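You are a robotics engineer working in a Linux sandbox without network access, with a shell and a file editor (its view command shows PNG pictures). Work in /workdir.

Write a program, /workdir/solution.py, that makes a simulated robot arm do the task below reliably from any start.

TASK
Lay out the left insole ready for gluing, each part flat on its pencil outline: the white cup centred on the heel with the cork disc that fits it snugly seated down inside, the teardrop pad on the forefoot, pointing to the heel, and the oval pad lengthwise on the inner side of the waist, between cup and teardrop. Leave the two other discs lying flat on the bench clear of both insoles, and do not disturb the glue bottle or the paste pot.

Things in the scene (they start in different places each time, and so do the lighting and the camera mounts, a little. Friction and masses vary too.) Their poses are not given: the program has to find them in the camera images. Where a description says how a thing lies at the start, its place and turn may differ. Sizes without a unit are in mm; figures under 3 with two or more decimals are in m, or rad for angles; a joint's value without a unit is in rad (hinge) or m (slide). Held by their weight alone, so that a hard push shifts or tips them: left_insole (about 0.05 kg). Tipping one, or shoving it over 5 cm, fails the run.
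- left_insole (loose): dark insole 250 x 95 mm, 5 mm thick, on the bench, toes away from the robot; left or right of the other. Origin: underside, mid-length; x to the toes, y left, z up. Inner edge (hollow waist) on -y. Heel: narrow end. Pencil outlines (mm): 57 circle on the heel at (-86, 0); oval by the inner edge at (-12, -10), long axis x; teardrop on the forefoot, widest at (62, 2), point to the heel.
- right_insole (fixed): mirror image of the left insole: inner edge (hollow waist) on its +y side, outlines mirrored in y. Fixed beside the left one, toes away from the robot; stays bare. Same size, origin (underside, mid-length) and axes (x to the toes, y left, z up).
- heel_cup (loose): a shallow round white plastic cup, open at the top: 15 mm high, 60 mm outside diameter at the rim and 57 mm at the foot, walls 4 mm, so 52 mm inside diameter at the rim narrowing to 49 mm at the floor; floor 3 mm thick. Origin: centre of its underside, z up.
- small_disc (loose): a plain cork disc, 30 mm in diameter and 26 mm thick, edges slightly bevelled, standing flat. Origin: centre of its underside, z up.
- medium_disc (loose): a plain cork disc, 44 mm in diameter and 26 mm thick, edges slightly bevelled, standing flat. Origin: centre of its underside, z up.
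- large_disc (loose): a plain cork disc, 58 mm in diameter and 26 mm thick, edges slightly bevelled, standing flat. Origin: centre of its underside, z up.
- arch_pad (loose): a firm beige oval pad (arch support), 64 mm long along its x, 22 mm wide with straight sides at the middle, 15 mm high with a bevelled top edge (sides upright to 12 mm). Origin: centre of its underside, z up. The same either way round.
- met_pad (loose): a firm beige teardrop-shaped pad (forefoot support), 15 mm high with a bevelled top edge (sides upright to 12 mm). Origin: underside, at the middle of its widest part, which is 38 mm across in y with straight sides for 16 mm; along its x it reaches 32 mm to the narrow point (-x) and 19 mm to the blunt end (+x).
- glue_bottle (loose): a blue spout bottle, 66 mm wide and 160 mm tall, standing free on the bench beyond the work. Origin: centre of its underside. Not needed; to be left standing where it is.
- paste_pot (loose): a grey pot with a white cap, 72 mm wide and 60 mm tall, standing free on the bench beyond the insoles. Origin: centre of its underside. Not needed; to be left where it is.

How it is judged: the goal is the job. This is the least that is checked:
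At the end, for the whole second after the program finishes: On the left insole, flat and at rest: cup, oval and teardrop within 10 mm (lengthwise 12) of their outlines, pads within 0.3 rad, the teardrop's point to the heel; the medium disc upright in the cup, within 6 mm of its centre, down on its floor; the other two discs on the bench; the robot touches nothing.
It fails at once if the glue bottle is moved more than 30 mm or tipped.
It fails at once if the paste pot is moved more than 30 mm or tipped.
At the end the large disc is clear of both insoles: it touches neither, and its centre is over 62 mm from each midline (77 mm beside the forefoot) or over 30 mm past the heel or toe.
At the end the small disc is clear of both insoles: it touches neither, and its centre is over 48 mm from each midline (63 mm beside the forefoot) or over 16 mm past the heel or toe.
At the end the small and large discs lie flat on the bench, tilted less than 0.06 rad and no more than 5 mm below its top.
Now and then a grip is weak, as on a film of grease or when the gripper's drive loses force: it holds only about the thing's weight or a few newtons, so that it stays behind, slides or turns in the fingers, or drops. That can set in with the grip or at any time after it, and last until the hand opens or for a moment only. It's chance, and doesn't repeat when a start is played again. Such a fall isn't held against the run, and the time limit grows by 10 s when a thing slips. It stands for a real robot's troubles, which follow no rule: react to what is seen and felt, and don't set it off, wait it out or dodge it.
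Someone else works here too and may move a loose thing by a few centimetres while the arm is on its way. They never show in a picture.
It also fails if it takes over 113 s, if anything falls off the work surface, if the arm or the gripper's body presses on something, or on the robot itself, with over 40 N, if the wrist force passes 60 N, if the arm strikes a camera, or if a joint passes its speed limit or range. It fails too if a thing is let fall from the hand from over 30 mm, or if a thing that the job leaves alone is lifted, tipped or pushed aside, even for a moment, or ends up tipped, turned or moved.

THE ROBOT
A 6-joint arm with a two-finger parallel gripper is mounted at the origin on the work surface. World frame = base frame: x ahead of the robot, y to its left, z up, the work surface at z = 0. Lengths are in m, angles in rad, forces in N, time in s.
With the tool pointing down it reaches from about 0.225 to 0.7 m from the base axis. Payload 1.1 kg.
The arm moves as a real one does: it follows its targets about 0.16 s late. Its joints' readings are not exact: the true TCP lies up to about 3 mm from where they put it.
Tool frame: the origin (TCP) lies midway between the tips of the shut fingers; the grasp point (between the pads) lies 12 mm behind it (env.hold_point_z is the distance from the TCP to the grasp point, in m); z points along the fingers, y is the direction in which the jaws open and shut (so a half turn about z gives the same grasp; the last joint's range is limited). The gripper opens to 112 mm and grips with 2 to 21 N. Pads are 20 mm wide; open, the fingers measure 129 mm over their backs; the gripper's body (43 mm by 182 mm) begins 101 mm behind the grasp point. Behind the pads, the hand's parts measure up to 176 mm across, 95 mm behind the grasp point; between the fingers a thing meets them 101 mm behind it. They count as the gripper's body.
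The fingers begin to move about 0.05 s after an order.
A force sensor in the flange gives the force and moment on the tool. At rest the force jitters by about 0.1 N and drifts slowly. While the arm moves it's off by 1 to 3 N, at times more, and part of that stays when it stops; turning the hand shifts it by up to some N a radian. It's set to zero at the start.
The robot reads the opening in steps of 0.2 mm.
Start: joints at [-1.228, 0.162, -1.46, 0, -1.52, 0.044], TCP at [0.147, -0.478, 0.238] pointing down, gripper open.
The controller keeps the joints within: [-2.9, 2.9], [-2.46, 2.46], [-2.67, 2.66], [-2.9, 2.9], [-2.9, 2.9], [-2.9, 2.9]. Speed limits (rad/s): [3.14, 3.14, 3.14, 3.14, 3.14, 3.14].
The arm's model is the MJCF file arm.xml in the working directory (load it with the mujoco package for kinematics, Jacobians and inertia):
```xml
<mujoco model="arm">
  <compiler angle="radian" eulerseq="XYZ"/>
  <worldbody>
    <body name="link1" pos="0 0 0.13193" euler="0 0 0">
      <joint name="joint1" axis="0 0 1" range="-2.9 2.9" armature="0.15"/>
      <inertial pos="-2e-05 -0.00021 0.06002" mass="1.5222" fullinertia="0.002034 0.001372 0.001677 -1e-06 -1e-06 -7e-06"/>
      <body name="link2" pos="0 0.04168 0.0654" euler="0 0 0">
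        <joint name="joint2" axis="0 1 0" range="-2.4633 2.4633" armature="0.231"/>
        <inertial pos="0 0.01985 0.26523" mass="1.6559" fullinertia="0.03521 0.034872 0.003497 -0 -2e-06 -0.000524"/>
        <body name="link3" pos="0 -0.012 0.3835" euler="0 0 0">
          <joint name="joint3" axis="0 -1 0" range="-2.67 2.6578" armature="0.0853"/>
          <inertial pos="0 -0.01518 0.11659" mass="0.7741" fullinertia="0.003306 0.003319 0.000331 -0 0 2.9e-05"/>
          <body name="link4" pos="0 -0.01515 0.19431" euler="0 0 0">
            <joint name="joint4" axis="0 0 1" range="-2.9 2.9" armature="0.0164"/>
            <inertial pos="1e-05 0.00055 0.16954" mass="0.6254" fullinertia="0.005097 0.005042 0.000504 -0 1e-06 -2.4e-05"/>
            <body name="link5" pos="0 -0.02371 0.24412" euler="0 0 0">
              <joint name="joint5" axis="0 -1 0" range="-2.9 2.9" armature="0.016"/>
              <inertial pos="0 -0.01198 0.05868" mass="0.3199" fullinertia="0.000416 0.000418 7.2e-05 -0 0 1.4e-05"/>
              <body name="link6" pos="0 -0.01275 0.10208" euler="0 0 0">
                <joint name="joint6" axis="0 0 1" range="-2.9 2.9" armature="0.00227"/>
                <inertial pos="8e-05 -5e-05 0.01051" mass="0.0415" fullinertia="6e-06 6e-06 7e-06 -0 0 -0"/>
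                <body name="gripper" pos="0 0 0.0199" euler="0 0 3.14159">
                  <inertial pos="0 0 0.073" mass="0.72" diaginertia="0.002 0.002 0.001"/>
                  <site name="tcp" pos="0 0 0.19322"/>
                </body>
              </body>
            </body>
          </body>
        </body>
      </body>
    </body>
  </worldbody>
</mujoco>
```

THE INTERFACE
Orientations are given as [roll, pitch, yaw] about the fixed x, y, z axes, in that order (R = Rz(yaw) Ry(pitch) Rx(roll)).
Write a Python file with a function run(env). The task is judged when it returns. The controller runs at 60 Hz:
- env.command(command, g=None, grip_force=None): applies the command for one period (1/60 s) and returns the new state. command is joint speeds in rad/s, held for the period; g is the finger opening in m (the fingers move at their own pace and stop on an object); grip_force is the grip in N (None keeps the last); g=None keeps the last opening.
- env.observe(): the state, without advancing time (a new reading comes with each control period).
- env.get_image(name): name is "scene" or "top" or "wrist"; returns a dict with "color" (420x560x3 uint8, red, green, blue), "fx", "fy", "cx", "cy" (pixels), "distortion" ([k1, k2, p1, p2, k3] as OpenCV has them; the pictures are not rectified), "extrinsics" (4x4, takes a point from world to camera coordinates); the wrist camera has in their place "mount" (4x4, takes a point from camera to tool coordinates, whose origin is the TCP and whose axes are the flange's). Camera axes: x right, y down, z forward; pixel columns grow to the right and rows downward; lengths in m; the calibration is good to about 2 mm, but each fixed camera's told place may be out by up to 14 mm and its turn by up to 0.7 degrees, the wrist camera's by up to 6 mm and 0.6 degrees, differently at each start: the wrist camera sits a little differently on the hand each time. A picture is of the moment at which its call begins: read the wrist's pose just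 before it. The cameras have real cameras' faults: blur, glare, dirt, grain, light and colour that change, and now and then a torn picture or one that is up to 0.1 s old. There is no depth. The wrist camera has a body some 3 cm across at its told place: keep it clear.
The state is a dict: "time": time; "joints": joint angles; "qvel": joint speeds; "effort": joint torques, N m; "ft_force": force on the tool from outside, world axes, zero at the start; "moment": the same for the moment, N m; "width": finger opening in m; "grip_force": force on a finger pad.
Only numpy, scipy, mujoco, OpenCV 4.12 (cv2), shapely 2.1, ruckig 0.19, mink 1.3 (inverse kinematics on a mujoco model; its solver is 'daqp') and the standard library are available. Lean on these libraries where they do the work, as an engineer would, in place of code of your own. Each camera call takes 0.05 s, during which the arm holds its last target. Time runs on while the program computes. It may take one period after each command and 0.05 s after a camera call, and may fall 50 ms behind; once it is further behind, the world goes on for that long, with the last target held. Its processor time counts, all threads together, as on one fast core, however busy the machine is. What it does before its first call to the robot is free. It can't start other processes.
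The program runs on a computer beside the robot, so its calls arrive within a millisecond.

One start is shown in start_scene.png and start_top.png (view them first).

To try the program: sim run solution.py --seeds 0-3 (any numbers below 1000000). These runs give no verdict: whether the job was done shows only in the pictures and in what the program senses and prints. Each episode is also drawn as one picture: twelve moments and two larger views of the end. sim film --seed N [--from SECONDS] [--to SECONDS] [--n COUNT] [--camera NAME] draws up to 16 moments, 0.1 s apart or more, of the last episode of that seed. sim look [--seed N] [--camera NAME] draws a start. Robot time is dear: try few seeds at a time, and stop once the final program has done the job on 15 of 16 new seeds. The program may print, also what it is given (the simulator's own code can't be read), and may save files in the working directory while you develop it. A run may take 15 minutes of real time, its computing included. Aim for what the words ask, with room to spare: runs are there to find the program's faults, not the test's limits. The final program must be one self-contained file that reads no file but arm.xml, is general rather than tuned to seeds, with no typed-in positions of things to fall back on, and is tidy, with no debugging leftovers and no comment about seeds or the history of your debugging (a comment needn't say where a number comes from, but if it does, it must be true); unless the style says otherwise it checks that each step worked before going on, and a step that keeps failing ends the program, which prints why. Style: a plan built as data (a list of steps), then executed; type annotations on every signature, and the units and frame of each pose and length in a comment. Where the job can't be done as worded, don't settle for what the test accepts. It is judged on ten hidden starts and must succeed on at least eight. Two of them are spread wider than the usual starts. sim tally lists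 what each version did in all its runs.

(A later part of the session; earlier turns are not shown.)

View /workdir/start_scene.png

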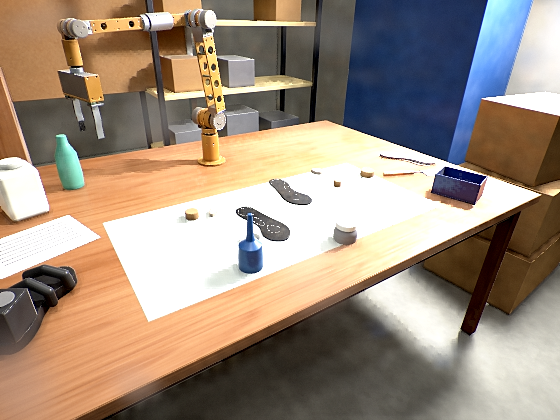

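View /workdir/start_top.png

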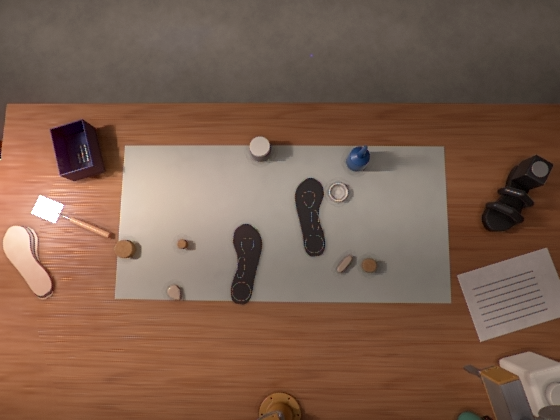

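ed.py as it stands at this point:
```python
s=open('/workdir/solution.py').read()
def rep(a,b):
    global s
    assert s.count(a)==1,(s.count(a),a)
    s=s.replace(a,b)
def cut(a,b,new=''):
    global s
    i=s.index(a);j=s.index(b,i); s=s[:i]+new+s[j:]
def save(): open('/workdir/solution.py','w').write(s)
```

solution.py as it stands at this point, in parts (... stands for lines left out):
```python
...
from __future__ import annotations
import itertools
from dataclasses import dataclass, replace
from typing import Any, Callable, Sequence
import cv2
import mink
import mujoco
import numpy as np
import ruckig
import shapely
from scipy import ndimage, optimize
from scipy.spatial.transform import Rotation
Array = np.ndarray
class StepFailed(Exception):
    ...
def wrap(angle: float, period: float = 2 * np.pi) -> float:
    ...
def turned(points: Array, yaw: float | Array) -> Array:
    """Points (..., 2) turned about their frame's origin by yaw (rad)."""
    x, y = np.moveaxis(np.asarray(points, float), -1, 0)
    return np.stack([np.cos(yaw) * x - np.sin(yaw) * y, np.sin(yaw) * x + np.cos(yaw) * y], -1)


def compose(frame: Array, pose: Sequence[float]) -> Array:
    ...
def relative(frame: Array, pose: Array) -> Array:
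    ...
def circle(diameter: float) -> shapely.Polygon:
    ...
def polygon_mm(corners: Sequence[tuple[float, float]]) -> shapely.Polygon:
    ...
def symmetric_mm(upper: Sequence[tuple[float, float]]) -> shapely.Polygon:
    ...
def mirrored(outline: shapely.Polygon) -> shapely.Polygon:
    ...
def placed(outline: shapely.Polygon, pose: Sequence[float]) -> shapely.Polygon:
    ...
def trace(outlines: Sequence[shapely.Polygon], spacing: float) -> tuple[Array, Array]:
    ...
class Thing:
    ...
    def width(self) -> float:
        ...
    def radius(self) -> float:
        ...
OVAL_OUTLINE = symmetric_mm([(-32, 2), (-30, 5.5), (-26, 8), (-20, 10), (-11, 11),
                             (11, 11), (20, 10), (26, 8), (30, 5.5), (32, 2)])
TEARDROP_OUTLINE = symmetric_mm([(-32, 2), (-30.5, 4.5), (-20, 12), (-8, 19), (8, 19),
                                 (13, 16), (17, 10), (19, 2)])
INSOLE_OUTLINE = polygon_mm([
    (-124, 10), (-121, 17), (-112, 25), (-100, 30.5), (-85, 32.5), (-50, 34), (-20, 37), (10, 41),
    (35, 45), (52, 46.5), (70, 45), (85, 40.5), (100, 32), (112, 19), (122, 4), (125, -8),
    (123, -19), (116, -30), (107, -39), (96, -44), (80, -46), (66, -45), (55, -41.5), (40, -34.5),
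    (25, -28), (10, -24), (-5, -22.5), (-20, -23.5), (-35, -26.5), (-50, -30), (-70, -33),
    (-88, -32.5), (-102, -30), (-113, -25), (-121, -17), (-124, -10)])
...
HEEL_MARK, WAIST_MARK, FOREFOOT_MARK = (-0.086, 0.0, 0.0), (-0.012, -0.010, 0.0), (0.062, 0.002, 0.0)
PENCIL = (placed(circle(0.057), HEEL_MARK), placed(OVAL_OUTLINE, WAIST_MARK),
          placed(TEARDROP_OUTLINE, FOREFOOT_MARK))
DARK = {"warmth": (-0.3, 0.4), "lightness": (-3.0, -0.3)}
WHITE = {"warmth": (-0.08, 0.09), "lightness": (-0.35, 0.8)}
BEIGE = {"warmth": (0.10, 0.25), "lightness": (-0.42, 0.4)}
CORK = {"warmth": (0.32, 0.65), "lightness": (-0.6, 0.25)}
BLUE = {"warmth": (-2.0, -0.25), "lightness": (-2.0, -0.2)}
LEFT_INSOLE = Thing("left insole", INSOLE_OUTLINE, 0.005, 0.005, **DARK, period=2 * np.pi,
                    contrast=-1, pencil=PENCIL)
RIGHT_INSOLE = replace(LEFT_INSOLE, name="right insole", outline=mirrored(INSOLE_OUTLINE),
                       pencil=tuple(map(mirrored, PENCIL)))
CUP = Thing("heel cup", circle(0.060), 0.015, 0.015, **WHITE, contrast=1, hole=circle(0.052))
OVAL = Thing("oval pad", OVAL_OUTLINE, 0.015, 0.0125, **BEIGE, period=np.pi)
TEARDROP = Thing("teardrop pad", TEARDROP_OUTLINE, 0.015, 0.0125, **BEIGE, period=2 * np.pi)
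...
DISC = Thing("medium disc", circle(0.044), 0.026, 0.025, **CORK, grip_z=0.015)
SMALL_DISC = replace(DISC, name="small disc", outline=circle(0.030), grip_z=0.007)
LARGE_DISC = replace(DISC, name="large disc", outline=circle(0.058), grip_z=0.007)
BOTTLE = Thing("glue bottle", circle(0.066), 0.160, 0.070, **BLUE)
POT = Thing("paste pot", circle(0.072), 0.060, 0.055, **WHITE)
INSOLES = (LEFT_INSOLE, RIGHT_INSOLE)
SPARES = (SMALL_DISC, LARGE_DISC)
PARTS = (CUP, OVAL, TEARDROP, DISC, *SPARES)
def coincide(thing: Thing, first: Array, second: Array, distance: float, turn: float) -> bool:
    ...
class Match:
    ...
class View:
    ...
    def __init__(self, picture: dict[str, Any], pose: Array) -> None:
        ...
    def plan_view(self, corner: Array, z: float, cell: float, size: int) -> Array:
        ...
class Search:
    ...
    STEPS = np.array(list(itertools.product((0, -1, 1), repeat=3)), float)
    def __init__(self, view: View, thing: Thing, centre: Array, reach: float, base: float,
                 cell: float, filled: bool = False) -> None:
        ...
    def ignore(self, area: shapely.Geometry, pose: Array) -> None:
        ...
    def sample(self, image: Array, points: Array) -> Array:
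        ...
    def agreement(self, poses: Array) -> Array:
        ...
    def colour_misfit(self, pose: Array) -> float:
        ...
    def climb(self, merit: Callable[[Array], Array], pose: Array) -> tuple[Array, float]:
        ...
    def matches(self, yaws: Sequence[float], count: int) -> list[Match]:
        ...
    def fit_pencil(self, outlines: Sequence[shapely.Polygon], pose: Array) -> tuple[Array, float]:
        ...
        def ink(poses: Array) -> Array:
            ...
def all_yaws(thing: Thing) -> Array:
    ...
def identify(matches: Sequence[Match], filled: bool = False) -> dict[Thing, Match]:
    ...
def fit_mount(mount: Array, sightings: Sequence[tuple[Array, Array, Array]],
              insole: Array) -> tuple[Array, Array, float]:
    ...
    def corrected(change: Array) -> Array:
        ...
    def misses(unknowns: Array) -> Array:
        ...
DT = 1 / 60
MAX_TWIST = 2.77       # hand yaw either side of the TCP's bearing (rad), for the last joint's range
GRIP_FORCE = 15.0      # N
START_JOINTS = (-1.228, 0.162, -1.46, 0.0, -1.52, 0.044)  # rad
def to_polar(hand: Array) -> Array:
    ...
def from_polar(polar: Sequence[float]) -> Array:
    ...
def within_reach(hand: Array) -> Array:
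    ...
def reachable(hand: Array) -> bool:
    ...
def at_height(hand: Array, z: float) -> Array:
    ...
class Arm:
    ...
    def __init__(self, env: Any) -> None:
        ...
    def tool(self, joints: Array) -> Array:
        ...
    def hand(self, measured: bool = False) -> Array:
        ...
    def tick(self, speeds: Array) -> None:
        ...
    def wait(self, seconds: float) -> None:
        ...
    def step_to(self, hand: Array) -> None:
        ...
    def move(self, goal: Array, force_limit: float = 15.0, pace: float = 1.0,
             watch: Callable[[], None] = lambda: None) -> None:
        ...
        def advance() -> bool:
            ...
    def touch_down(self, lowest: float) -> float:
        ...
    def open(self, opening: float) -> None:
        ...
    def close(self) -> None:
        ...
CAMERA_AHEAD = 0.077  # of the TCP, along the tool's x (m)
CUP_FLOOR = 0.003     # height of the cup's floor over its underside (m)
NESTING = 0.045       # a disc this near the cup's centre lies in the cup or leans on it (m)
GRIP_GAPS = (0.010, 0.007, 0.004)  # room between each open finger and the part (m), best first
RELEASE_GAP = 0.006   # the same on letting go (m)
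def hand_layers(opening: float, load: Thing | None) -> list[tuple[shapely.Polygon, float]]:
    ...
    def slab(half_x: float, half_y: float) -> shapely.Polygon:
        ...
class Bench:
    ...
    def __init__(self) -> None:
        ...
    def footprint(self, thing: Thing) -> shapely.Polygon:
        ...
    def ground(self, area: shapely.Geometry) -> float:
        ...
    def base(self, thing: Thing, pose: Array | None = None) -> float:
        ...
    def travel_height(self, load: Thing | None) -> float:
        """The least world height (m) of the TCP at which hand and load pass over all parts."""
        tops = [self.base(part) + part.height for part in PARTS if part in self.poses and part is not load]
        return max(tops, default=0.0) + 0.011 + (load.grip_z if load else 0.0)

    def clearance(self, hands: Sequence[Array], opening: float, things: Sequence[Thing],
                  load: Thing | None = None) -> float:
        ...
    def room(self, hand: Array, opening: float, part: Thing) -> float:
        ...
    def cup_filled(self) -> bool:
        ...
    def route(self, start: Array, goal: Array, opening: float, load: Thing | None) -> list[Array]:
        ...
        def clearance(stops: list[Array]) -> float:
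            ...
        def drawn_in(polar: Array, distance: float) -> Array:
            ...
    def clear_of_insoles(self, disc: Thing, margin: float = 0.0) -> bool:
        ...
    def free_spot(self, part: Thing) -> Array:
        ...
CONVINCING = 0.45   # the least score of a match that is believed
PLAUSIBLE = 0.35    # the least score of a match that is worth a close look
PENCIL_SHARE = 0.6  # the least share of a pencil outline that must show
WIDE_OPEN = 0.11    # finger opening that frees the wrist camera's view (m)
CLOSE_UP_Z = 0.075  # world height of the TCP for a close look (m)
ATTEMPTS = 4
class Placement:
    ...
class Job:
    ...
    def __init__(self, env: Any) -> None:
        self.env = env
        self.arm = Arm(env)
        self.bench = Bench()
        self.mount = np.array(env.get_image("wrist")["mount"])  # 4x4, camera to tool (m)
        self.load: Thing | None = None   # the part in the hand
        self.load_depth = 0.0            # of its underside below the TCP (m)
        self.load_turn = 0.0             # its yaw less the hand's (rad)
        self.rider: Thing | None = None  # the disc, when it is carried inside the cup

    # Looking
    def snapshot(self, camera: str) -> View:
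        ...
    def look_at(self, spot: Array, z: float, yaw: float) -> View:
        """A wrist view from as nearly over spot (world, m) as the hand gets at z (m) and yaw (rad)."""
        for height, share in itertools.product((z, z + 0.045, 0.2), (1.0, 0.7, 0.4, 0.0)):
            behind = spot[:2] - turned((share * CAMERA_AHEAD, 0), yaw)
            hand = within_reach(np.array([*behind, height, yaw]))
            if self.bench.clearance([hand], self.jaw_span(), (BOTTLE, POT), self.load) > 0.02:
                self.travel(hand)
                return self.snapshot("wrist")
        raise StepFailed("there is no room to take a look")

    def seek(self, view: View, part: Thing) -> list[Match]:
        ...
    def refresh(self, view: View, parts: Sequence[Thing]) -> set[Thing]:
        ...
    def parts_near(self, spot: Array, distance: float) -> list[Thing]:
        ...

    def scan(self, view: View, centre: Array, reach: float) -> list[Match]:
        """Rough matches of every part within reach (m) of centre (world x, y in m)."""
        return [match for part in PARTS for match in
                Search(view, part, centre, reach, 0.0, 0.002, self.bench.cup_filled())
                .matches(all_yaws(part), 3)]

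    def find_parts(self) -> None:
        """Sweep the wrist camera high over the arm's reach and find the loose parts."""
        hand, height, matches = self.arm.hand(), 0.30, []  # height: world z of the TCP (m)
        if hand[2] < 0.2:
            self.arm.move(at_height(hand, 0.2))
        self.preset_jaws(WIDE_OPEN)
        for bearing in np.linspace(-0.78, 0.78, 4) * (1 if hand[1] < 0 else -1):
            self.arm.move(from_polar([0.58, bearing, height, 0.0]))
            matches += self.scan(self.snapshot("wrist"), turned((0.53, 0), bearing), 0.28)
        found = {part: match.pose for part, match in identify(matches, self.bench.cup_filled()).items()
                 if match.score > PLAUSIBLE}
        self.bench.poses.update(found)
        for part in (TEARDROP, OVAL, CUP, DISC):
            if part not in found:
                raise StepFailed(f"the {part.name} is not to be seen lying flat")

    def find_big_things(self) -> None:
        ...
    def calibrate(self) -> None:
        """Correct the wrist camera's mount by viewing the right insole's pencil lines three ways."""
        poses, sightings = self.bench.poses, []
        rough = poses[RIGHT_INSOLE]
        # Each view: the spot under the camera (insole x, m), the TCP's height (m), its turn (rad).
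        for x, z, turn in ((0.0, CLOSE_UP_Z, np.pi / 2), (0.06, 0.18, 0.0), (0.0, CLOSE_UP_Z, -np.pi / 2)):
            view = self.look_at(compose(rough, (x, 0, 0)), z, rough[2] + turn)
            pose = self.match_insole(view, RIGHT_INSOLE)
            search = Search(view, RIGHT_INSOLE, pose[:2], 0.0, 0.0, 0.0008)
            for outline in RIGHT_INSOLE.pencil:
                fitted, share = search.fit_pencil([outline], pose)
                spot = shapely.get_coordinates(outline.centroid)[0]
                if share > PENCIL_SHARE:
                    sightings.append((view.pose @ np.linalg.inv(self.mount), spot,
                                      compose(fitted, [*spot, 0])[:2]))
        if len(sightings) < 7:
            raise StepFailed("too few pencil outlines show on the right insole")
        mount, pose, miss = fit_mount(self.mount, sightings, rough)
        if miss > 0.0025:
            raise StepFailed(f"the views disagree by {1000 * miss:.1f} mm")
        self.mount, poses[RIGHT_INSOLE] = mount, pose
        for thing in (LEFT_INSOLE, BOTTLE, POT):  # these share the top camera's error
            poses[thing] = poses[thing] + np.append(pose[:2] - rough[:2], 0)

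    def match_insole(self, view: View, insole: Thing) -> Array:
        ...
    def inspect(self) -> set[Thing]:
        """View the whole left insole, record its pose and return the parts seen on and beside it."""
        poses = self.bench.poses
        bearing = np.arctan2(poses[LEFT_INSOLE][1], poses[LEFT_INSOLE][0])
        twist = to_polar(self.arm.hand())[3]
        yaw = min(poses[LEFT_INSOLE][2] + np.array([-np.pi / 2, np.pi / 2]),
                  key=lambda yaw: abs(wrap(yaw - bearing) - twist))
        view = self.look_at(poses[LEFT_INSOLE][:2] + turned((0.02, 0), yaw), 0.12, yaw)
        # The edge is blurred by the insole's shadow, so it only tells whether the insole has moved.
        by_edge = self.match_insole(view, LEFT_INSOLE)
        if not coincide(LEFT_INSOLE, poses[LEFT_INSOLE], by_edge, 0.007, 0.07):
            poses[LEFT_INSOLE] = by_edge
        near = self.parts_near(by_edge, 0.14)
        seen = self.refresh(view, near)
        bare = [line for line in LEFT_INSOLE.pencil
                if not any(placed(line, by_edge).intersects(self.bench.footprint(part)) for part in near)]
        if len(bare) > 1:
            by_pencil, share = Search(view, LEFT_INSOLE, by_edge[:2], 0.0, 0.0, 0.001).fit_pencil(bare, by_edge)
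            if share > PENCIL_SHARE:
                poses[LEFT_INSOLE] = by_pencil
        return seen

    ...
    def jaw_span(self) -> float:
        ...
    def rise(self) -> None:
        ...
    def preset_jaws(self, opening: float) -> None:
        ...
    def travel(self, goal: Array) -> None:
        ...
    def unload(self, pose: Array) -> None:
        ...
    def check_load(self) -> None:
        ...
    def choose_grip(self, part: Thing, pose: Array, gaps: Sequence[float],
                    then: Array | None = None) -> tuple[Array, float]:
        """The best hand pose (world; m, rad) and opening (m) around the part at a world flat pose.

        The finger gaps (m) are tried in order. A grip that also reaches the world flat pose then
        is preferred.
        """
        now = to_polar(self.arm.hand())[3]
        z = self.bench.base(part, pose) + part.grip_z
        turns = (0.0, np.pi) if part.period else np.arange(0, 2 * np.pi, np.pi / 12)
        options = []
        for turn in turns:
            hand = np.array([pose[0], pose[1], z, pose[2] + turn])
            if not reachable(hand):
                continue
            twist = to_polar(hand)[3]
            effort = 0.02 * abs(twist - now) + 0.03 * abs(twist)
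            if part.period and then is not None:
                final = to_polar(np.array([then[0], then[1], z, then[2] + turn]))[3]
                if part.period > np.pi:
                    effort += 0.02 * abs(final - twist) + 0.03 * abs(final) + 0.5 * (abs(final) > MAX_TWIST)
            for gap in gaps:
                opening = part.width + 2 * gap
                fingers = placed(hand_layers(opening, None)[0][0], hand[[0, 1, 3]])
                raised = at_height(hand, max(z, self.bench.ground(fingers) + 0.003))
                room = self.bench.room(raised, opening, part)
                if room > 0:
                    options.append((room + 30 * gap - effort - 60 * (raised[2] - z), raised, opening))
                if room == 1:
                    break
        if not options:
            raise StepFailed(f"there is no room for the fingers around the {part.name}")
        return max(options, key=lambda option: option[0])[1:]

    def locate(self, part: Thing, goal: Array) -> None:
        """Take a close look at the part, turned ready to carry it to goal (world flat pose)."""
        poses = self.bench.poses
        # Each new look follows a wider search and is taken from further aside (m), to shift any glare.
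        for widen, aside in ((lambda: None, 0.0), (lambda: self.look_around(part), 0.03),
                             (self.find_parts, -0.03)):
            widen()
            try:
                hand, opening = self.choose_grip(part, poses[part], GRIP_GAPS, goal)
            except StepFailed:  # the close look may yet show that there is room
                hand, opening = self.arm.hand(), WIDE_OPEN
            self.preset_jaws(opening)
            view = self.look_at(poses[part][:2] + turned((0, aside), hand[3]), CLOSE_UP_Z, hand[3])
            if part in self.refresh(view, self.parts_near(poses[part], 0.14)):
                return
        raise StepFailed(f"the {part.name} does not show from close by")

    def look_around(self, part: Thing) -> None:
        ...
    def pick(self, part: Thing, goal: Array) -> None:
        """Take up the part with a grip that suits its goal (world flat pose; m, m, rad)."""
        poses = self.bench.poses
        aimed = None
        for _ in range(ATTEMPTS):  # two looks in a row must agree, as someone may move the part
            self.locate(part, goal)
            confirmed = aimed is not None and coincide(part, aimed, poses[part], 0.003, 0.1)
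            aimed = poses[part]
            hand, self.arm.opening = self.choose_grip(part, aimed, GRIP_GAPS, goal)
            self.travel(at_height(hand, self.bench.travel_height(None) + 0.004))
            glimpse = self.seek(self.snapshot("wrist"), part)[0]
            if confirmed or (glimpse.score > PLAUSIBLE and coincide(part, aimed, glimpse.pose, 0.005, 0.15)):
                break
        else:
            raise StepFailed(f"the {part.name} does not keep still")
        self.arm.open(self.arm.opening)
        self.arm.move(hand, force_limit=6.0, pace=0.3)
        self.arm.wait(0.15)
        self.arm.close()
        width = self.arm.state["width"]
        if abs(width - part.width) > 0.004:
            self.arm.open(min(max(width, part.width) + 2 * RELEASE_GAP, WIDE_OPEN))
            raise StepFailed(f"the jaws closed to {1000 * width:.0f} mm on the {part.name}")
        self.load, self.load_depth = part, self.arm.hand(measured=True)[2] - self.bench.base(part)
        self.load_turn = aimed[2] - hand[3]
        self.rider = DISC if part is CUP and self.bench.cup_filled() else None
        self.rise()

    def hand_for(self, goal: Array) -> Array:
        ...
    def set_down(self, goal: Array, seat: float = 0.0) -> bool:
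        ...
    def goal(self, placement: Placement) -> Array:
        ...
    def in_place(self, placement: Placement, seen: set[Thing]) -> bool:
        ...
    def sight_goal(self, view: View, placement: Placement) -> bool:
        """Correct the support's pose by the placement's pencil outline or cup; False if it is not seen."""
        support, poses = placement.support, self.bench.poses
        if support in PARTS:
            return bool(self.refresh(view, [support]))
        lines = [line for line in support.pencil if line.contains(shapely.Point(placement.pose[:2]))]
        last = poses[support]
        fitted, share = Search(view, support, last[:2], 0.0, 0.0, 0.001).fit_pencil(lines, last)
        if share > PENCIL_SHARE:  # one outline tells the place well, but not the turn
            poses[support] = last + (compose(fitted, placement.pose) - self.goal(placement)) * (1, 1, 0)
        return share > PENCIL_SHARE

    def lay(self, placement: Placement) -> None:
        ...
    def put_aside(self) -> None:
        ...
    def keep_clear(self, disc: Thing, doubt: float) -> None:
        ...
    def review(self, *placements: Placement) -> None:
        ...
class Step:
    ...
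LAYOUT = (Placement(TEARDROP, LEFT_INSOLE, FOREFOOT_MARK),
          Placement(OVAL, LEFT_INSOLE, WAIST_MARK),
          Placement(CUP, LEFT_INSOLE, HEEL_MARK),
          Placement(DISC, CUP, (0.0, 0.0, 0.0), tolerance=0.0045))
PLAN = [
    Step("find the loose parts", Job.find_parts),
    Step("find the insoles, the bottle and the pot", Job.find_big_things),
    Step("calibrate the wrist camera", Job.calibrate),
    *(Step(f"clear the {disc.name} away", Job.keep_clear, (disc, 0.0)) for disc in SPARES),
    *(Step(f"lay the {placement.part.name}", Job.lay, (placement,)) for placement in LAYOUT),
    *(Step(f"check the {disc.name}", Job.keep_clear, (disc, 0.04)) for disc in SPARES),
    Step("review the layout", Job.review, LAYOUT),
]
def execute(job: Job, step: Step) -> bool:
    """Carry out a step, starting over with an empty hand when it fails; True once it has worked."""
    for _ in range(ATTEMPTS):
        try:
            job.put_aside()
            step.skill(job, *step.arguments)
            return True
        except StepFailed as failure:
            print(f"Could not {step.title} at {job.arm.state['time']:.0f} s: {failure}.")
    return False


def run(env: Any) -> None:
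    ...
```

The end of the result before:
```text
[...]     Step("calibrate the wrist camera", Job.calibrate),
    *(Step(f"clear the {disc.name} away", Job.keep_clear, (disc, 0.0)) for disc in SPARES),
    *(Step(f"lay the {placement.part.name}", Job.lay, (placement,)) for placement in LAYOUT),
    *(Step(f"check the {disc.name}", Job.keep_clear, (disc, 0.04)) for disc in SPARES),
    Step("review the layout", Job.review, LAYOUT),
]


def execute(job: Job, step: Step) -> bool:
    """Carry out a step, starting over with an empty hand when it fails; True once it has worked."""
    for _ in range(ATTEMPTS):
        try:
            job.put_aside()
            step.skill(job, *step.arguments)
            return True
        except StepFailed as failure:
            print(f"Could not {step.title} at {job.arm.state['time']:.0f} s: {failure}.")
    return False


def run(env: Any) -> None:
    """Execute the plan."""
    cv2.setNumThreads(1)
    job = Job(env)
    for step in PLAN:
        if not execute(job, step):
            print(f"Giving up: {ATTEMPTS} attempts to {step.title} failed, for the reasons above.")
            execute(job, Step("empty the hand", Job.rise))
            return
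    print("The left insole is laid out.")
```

```bash
cd /workdir; python - <<'E'
from ed import *
import ed
rep('''carried inside the cup
''','''carried inside the cup
        self.retries = 0                 # of the present step; each one varies views and grips
''')
rep('''yaw (rad)."""
        for height, share''','''yaw (rad)."""
        z += 0.0 if self.load else 0.012 * self.retries
        for height, share''')
rep('''    for _ in range(ATTEMPTS):
        try:
''','''    for attempt in range(ATTEMPTS):
        job.retries = attempt
        try:
''')
cut("            effort = 0.02 * abs(twist - now)","            for gap in gaps",'''            effort = 0.02 * abs(twist - now) + 0.03 * abs(twist - favourite)
            if part.period > np.pi and then is not None:
                final = to_polar(np.array([then[0], then[1], z, then[2] + turn]))[3]
                effort += 0.02 * abs(final - twist) + 0.03 * abs(final) + 0.5 * (abs(final) > MAX_TWIST)
''')
rep('''        now = to_polar(self.arm.hand())[3]
''','''        now, favourite = to_polar(self.arm.hand())[3], wrap(0.8 * self.retries, np.pi)  # twists (rad)
''')
rep('''    def find_parts(self) -> None:
        """Sweep the wrist camera high over the arm's reach and find the loose parts."""
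''','''    def find_parts(self, missing: Thing | None = None) -> None:
        """Sweep the wrist camera high over the arm's reach and find the loose parts.

        A missing part is sought everywhere but at its last pose.
        """
''')
rep('''        found = {part: match.pose for part, match in identify(matches, self.b''','''        matches = [match for match in matches if match.thing is not missing
                   or np.linalg.norm((match.pose - self.bench.poses[missing])[:2]) > 0.02]
        found = {part: match.pose for part, match in identify(matches, self.b''')
rep("(self.find_parts, -0.03)","(lambda: self.find_parts(part), -0.03)")
rep("len(sightings) < 7","len(sightings) < 6")
rep("abs(width - part.width) > 0.004","abs(width - part.width) > 0.005")
rep('''(0.06, 0.18, 0.0), (0.0,''','''(0.06, 0.18, 0.0),
                           (0.0,''')
cut("        bare = [line","            if share > PENCIL_SHARE:\n                poses[LEFT",'''        covered = shapely.union_all([self.bench.footprint(part) for part in near])
        bare = [line for line in LEFT_INSOLE.pencil if not placed(line, by_edge).intersects(covered)]
        if len(bare) > 1:
            search = Search(view, LEFT_INSOLE, by_edge[:2], 0.0, 0.0, 0.001)
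            by_pencil, share = search.fit_pencil(bare, by_edge)
''')
rep('''            if confirmed or (glimpse.score > PLAUSIBLE and coincide(part, aimed, glimpse.pose, 0.005, 0.15)):
''','''            unmoved = glimpse.score > PLAUSIBLE and coincide(part, aimed, glimpse.pose, 0.005, 0.15)
            if confirmed or unmoved:
''')
rep("Correct the support's pose by the placement's pencil outline or cup; False if it is not seen.","Correct the support's pose by the pencil outline or the cup; False if that is not seen.")
rep('''        tops = [self.base(part) + part.height for part in PARTS if part in self.poses and part is not load]
''','''        tops = [self.base(part) + part.height for part in PARTS
                if part in self.poses and part is not load]
''')
save()
E
cat solution.py dbg_tail.py > dev.py
cat dev.py > injC.py; cat >> injC.py <<'E'
# the insole's recorded pose is 25 mm wrong (as if moved); the oval is recorded at an empty spot
def _shift(j): j.bench.poses[LEFT_INSOLE]=j.bench.poses[LEFT_INSOLE]+(.015,.02,.15)
def _lose(j): j.bench.poses[OVAL]=np.array([.3,-np.sign(j.bench.poses[OVAL][1])*.15,0])
PLAN.insert(7,Step('x',_shift)); PLAN.insert(6,Step('y',_lose))
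E
sim run injC.py --seeds 19 > a.txt; sim run dev.py --seeds 28,35,5 > o.txt; cat a.txt o.txt > b.txt; grep -v 'refresh\|sight_goal\|close\|inspect' b.txt | cut -c1-170 | sed 's/, \[.*$//'; grep -B1 'laid out' b.txt
```

```text
seed 19: stopped at 21.87 s: the program stopped with an error, or used up its computing time (21.87 s, 3.16 s of it while the program computed)
  peaks (forces smoothed over 0.04 s; joint_speed as a share of its limit): {'wrist_N': 1.78, 'joint_speed': 0.73}
  printed:
    Traceback (most recent call last):
      File "/workdir/injC.py", line 1177, in run
        try: _run(env)
             ~~~~^^^^^
      File "/workdir/injC.py", line 1129, in run
        if not execute(job, step):
               ~~~~~~~^^^^^^^^^^^
      File "/workdir/injC.py", line 1117, in execute
        step.skill(job, *step.arguments)
        ~~~~~~~~~~^^^^^^^^^^^^^^^^^^^^^^
      File "/workdir/injC.py", line 1041, in lay
      File "/workdir/injC.py", line 1157, in w
        r=o(self,*a,**k); print(_now(),n,f(self,a,r)); return r
                                         ~^^^^^^^^^^
      File "/workdir/injC.py", line 1162, in <lambda>
      File "/workdir/injC.py", line 52, in relative
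        return np.append(turned(pose[:2] - frame[:2], -frame[2]), wrap(pose[2] - frame[2]))
                                ~~~~^^^^
    TypeError: 'bool' object is not subscriptable
      15.6 mount 9 [1.6006 3.1539 0.692 ] [-0.0745 -0.3026  0.0532] (-10.0 -8.5 -0.00) miss 0.12
    LOG data/r_19176280.pkl
seed 19 drawn, picture: /workdir/pics/film_35_19.png
1 run
seed 28: stopped at 22.32 s: the program stopped with an error, or used up its computing time (22.32 s, 3.12 s of it while the program computed)
  peaks (forces smoothed over 0.04 s; joint_speed as a share of its limit): {'wrist_N': 1.74, 'joint_speed': 0.73}
  printed:
    Traceback (most recent call last):
      File "/workdir/dev.py", line 1177, in run
        try: _run(env)
             ~~~~^^^^^
      File "/workdir/dev.py", line 1129, in run
        if not execute(job, step):
               ~~~~~~~^^^^^^^^^^^
      File "/workdir/dev.py", line 1117, in execute
        step.skill(job, *step.arguments)
        ~~~~~~~~~~^^^^^^^^^^^^^^^^^^^^^^
      File "/workdir/dev.py", line 1041, in lay
      File "/workdir/dev.py", line 1157, in w
        r=o(self,*a,**k); print(_now(),n,f(self,a,r)); return r
                                         ~^^^^^^^^^^
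      File "/workdir/dev.py", line 1162, in <lambda>
      File "/workdir/dev.py", line 52, in relative
        return np.append(turned(pose[:2] - frame[:2], -frame[2]), wrap(pose[2] - frame[2]))
                                ~~~~^^^^
    TypeError: 'bool' object is not subscriptable
      16.1 mount 9 [-2.1278  3.501  -1.0523] [ 0.1246 -0.4387  0.2169] (5.3 -9.8 -0.01) miss 0.09
    LOG data/r_19205509.pkl
seed 35: stopped at 22.79 s: the program stopped with an error, or used up its computing time (22.79 s, 3.27 s of it while the program computed)
  peaks (forces smoothed over 0.04 s; joint_speed as a share of its limit): {'wrist_N': 1.74, 'joint_speed': 0.74}; upsets: ['heel_cup was moved 22 mm at 7.4 s']
  printed:
    Traceback (most recent call last):
      File "/workdir/dev.py", line 1177, in run
        try: _run(env)
             ~~~~^^^^^
      File "/workdir/dev.py", line 1129, in run
        if not execute(job, step):
               ~~~~~~~^^^^^^^^^^^
      File "/workdir/dev.py", line 1117, in execute
        step.skill(job, *step.arguments)
        ~~~~~~~~~~^^^^^^^^^^^^^^^^^^^^^^
      File "/workdir/dev.py", line 1041, in lay
      File "/workdir/dev.py", line 1157, in w
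        r=o(self,*a,**k); print(_now(),n,f(self,a,r)); return r
                                         ~^^^^^^^^^^
      File "/workdir/dev.py", line 1162, in <lambda>
      File "/workdir/dev.py", line 52, in relative
        return np.append(turned(pose[:2] - frame[:2], -frame[2]), wrap(pose[2] - frame[2]))
                                ~~~~^^^^
    TypeError: 'bool' object is not subscriptable
      15.8 mount 9 [ 3.0581  0.9423 -3.3396] [0.0419 0.0781 0.0722] (1.6 3.1 0.01) miss 0.12
    LOG data/r_19207591.pkl
seed 5: stopped at 22.94 s: the program stopped with an error, or used up its computing time (22.94 s, 3.39 s of it while the program computed)
  peaks (forces smoothed over 0.04 s; joint_speed as a share of its limit): {'wrist_N': 1.96, 'joint_speed': 0.73}
  printed:
    Traceback (most recent call last):
      File "/workdir/dev.py", line 1177, in run
        try: _run(env)
             ~~~~^^^^^
      File "/workdir/dev.py", line 1129, in run
        if not execute(job, step):
               ~~~~~~~^^^^^^^^^^^
      File "/workdir/dev.py", line 1117, in execute
        step.skill(job, *step.arguments)
        ~~~~~~~~~~^^^^^^^^^^^^^^^^^^^^^^
      File "/workdir/dev.py", line 1041, in lay
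      File "/workdir/dev.py", line 1157, in w
        r=o(self,*a,**k); print(_now(),n,f(self,a,r)); return r
                                         ~^^^^^^^^^^
      File "/workdir/dev.py", line 1162, in <lambda>
      File "/workdir/dev.py", line 52, in relative
        return np.append(turned(pose[:2] - frame[:2], -frame[2]), wrap(pose[2] - frame[2]))
                                ~~~~^^^^
    TypeError: 'bool' object is not subscriptable
      16.0 mount 9 [-4.4442 -0.7024 -1.7911] [ 0.0775 -0.0273  0.009 ] (0.6 3.6 0.02) miss 0.12
    LOG data/r_19207111.pkl
seed 5 drawn, picture: /workdir/pics/film_38_5.png
seed 28 drawn, picture: /workdir/pics/film_38_28.png
seed 35 drawn, picture: /workdir/pics/film_38_35.png
3 run
```

```bash
cd /workdir; sed -i "s/^_wrapm(Job,'sight_goal'.*/_wrapm(Job,'sight_goal',lambda s,a,r:r)/" dbg_tail.py injC.py; cat solution.py dbg_tail.py > dev.py
sim run injC.py --seeds 19 > a.txt; : > o.txt; grep -q 'laid out' a.txt && sim run dev.py --seeds 28,35,5 > o.txt; cat a.txt o.txt > b.txt; grep -v 'refresh\|sight_goal T\|close\|inspect' b.txt | cut -c1-170 | sed 's/, \[.*$//'; grep -B1 'laid out' b.txt
```

```text
seed 19: ran (75.43 s, 6.47 s of it while the program computed)
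  peaks (forces smoothed over 0.04 s; joint_speed as a share of its limit): {'wrist_N': 4.07, 'joint_speed': 0.73}
  printed:
      15.5 mount 9 [1.5156 3.1106 0.7822] [-0.0606 -0.2692  0.0221] (-9.9 -8.5 -0.00) miss 0.15
      23.9 touch_down ('dz 0.3', 15.0
      48.5 touch_down ('dz -0.1', 15.0
      59.3 touch_down ('dz -0.1', 15.0
      71.0 touch_down ('dz -0.2', 15.0
    The left insole is laid out.
    LOG data/r_19307735.pkl
seed 19 drawn, picture: /workdir/pics/film_39_19.png
1 run
seed 28: ran (64.31 s, 4.14 s of it while the program computed)
  peaks (forces smoothed over 0.04 s; joint_speed as a share of its limit): {'wrist_N': 3.83, 'joint_speed': 0.73}
  printed:
      16.2 mount 9 [-2.1373  3.5914 -1.0628] [ 0.1381 -0.4314  0.229 ] (5.3 -9.8 -0.01) miss 0.11
      24.5 touch_down ('dz 0.2', 15.0
      35.3 touch_down ('dz 0.2', 15.0
      45.5 touch_down ('dz -0.1', 15.0
      59.6 touch_down ('dz -2.7', 7.6
    The left insole is laid out.
    LOG data/r_19394797.pkl
seed 35: ran (65.5 s, 4.25 s of it while the program computed)
  peaks (forces smoothed over 0.04 s; joint_speed as a share of its limit): {'wrist_N': 3.64, 'joint_speed': 0.74}; upsets: ['heel_cup was moved 22 mm at 7.5 s']
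  printed:
      15.8 mount 9 [ 3.0635  1.1429 -3.5134] [0.0768 0.0735 0.0892] (1.6 3.1 0.01) miss 0.12
      25.1 touch_down ('dz -4.4', 6.7
      36.7 touch_down ('dz -0.2', 15.0
      47.8 touch_down ('dz -0.1', 15.0
      58.6 touch_down ('dz -0.1', 15.0
    The left insole is laid out.
    LOG data/r_19392065.pkl
seed 5: ran (65.3 s, 4.33 s of it while the program computed)
  peaks (forces smoothed over 0.04 s; joint_speed as a share of its limit): {'wrist_N': 4.14, 'joint_speed': 0.74}
  printed:
      15.9 mount 9 [-4.3784 -0.9623 -1.8686] [ 0.0339 -0.044   0.0091] (0.5 3.6 0.02) miss 0.13
      25.0 touch_down ('dz -0.1', 15.0
      35.7 touch_down ('dz -0.2', 15.0
      46.0 touch_down ('dz -0.1', 15.0
      58.1 touch_down ('dz -0.3', 15.0
    The left insole is laid out.
    LOG data/r_19389775.pkl
seed 5 drawn, picture: /workdir/pics/film_42_5.png
seed 28 drawn, picture: /workdir/pics/film_42_28.png
seed 35 drawn, picture: /workdir/pics/film_42_35.png
3 run
      73.8 inspect [('tear', '(-1.4 0.6 0.00)'), ('oval', '(-1.1 0.9 -3.14)'), ('heel', '(-0.7 0.9 0.16)'), ('medi', '(1.3 0.5 0.00)')]
    The left insole is laid out.
--
      62.6 inspect [('tear', '(-0.2 0.5 -0.00)'), ('oval', '(0.2 0.4 3.13)'), ('heel', '(1.7 -2.5 0.16)'), ('medi', '(0.8 0.5 0.00)')]
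    The left insole is laid out.
--
      63.9 inspect [('tear', '(-0.6 -0.0 -0.01)'), ('oval', '(0.2 -0.6 0.00)'), ('heel', '(0.1 -1.0 -0.14)'), ('medi', '(2.0 1.0 0.00)')]
    The left insole is laid out.
--
      63.6 inspect [('tear', '(-0.1 0.3 -0.01)'), ('oval', '(0.4 0.5 -0.01)'), ('heel', '(0.2 0.0 0.07)'), ('medi', '(2.2 0.5 0.00)')]
    The left insole is laid out.
```

```bash
cd /workdir; sim run solution.py --seeds 1000-1007 > f1.txt; grep -v drawn f1.txt | sed 's/peaks (.*limit)//'
cat > ends.py <<'E'
import re,sys,cv2,numpy as np
I=[]
for s,p in re.findall(r'seed (\d+) drawn, picture: (\S+)',open(sys.argv[1]).read()):
    J=cv2.imread(p)[675:].copy(); cv2.putText(J,s,(10,60),0,1,(0,0,255),2); I.append(cv2.resize(J,None,fx=.8,fy=.8,interpolation=cv2.INTER_AREA))
cv2.imwrite('m.png',np.vstack([np.hstack(I[k:k+2]) for k in range(0,len(I),2)]))
E
python ends.py f1.txt
```

View /workdir/m.png

```text
seed 1000: ran (65.41 s, 4.29 s of it while the program computed)
  : {'wrist_N': 3.98, 'joint_speed': 0.75}; upsets: ['heel_cup was moved 30 mm at 7.2 s']
  printed:
    The left insole is laid out.
seed 1001: ran (66.93 s, 4.5 s of it while the program computed)
  : {'wrist_N': 4.77, 'joint_speed': 0.75}; upsets: ['heel_cup was moved 31 mm at 40.2 s']
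  printed:
    The left insole is laid out.
seed 1002: ran (67.35 s, 4.23 s of it while the program computed)
  : {'wrist_N': 5.11, 'joint_speed': 0.73}
  printed:
    Could not lay the medium disc at 54 s: the medium disc slipped out of the hand.
    The left insole is laid out.
seed 1003: ran (63.32 s, 4.35 s of it while the program computed)
  : {'wrist_N': 5.54, 'joint_speed': 0.74}; upsets: ['heel_cup was moved 34 mm at 12.2 s']
  printed:
    The left insole is laid out.
seed 1004: ran (65.09 s, 4.39 s of it while the program computed)
  : {'wrist_N': 4.28, 'joint_speed': 0.74}; upsets: ['heel_cup was moved 32 mm at 11.6 s']
  printed:
    The left insole is laid out.
seed 1005: ran (61.43 s, 4.46 s of it while the program computed)
  : {'wrist_N': 4.06, 'joint_speed': 0.75}
  printed:
    The left insole is laid out.
seed 1006: ran (61.26 s, 4.19 s of it while the program computed)
  : {'wrist_N': 4.64, 'joint_speed': 0.76}; upsets: ['heel_cup was moved 27 mm at 27.7 s']
  printed:
    The left insole is laid out.
seed 1007: ran (15.06 s, 4.61 s of it while the program computed)
  : {'wrist_N': 1.74, 'joint_speed': 0.3}
  printed:
    Could not find the insoles, the bottle and the pot at 10 s: the left insole is not to be seen.
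    Could not find the insoles, the bottle and the pot at 11 s: the left insole is not to be seen.
    Could not find the insoles, the bottle and the pot at 12 s: the left insole is not to be seen.
    Could not find the insoles, the bottle and the pot at 13 s: the left insole is not to be seen.
    Giving up: 4 attempts to find the insoles, the bottle and the pot failed, for the reasons above.
8 run
```

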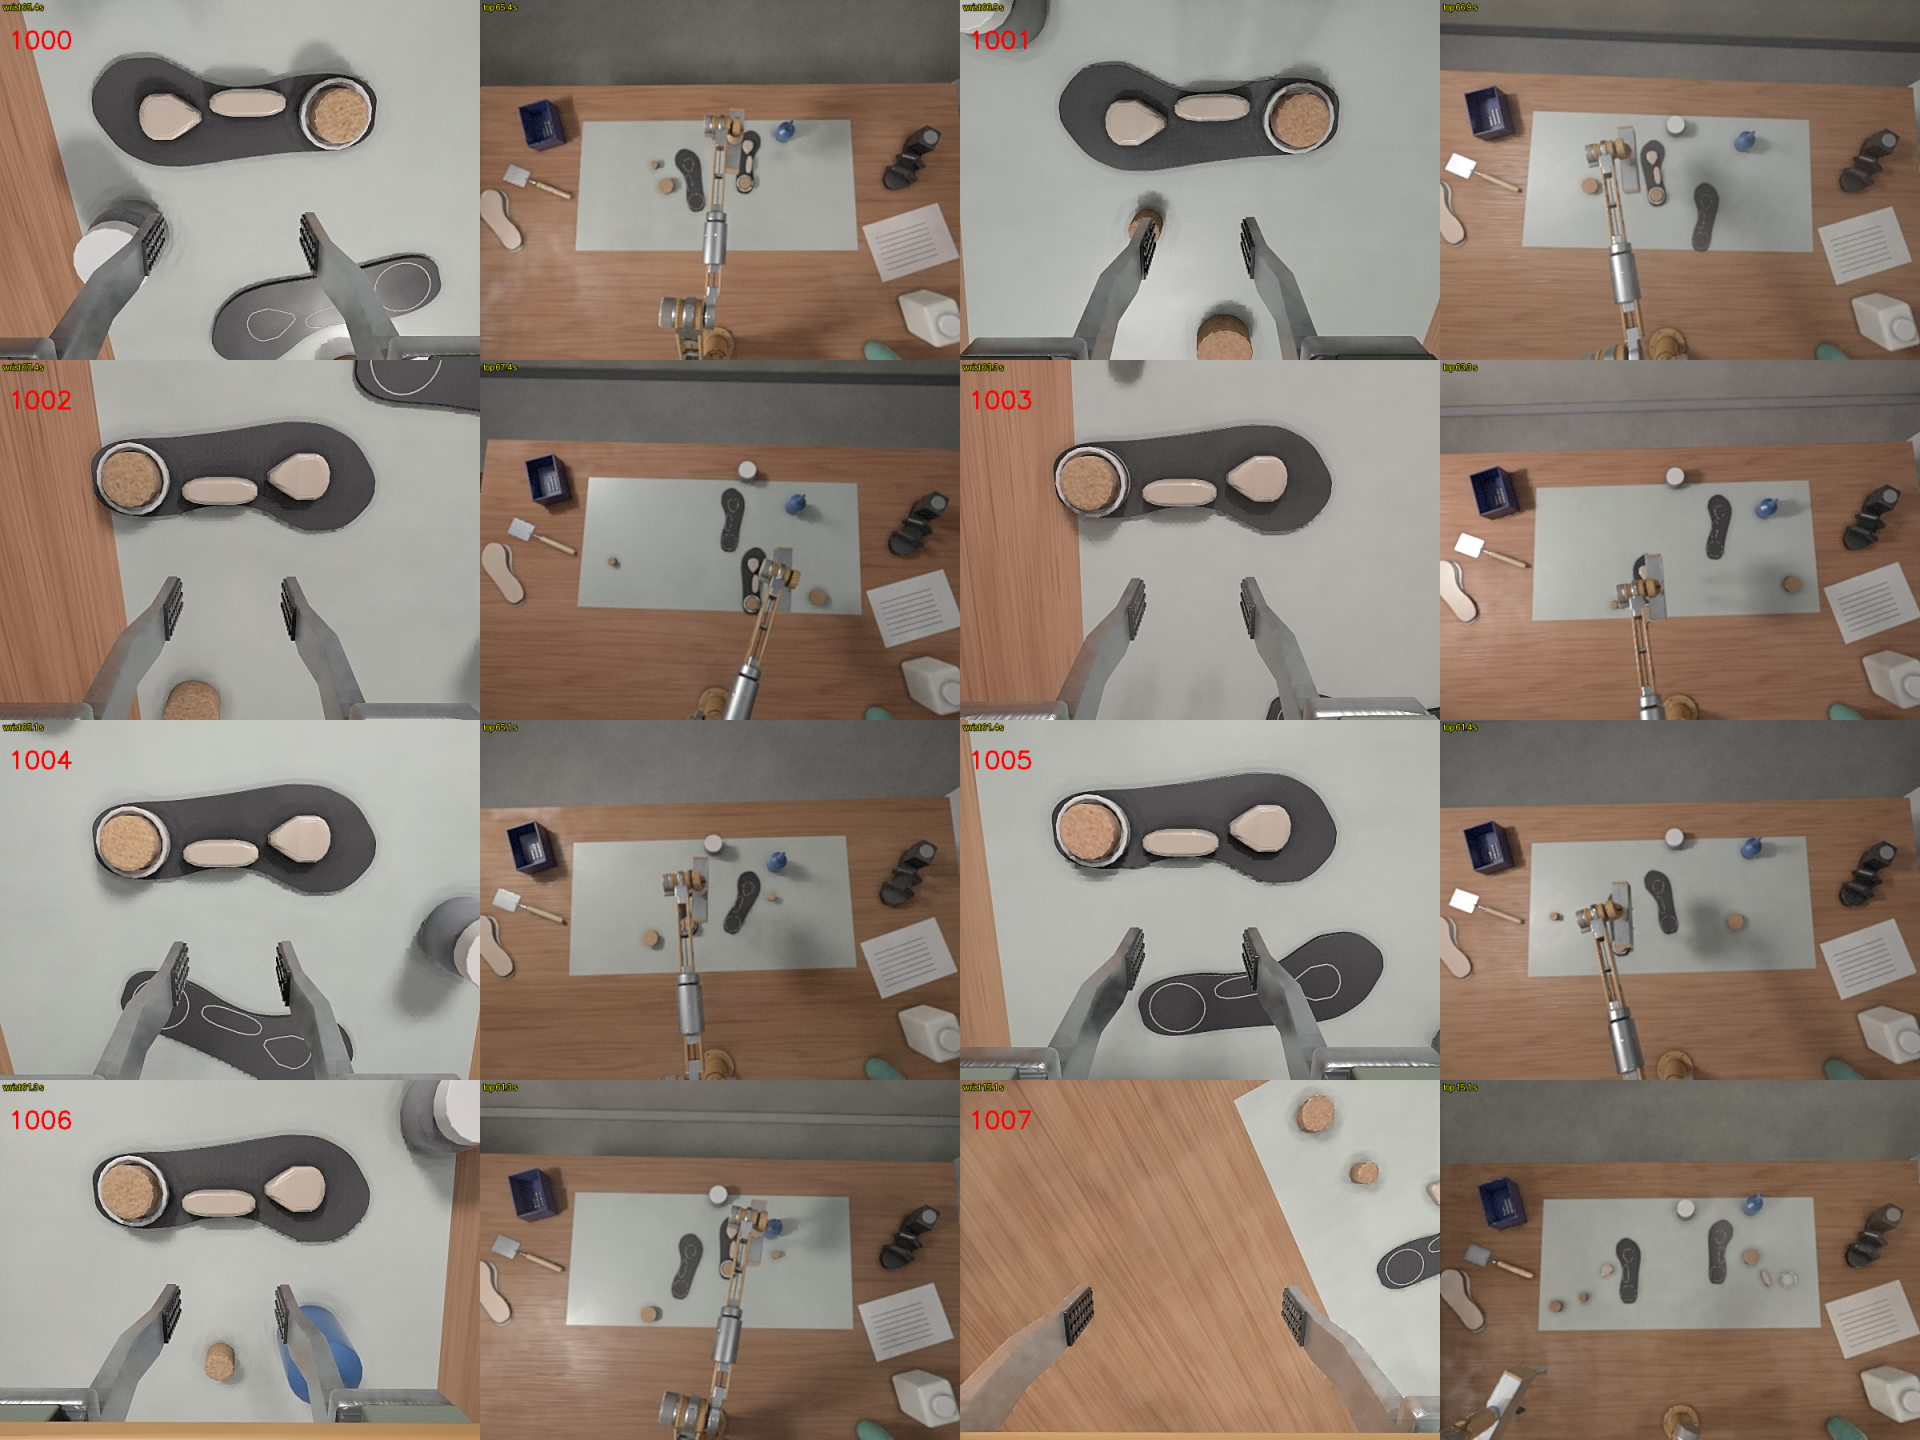

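```bash
cd /workdir; cp $(sim look --seed 1007 --camera top | cut -d' ' -f2) tops/1007.png; cat > t10.py <<'E'
from solution import *
import pickle
np.set_printoptions(precision=3,suppress=True)
d0=pickle.load(open('data/s5.pkl','rb'))[0]
v=View(dict(d0,color=cv2.imread(f'tops/1007.png')[...,::-1].copy()),np.linalg.inv(d0['extrinsics']))
for t in (*INSOLES,BOTTLE,POT):
  S=Search(v,t,np.array([.6,0]),.5,0,.0035)
  for m in S.matches(all_yaws(t),4): print(t.name,m.pose,round(m.score,2),round(S.colour_misfit(m.pose),2))
E
python t10.py
```

View /workdir/tops/1007.png

```text
left insole [ 0.639 -0.177 -0.081] 0.92 0.0
left insole [ 0.639 -0.177 -0.08 ] 0.92 0.0
left insole [0.556 0.155 0.011] 0.67 0.0
left insole [ 0.861 -0.37  -0.992] 0.45 0.0
right insole [0.561 0.163 0.046] 0.92 0.0
right insole [0.561 0.163 0.049] 0.92 0.0
right insole [ 0.64  -0.177 -0.127] 0.63 0.0
right insole [ 0.654 -0.147 -0.6  ] 0.49 0.0
glue bottle [ 0.806 -0.297  0.   ] 0.73 0.0
glue bottle [ 0.806 -0.297  0.   ] 0.73 0.0
glue bottle [ 0.806 -0.297  0.   ] 0.73 0.0
glue bottle [ 0.546 -0.162  0.   ] 0.6 0.0
paste pot [ 0.79  -0.048  0.   ] 0.64 0.0
paste pot [ 0.79  -0.048  0.   ] 0.64 0.0
paste pot [ 0.79  -0.048  0.   ] 0.64 0.0
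paste pot [ 0.79  -0.048  0.   ] 0.64 0.0
```

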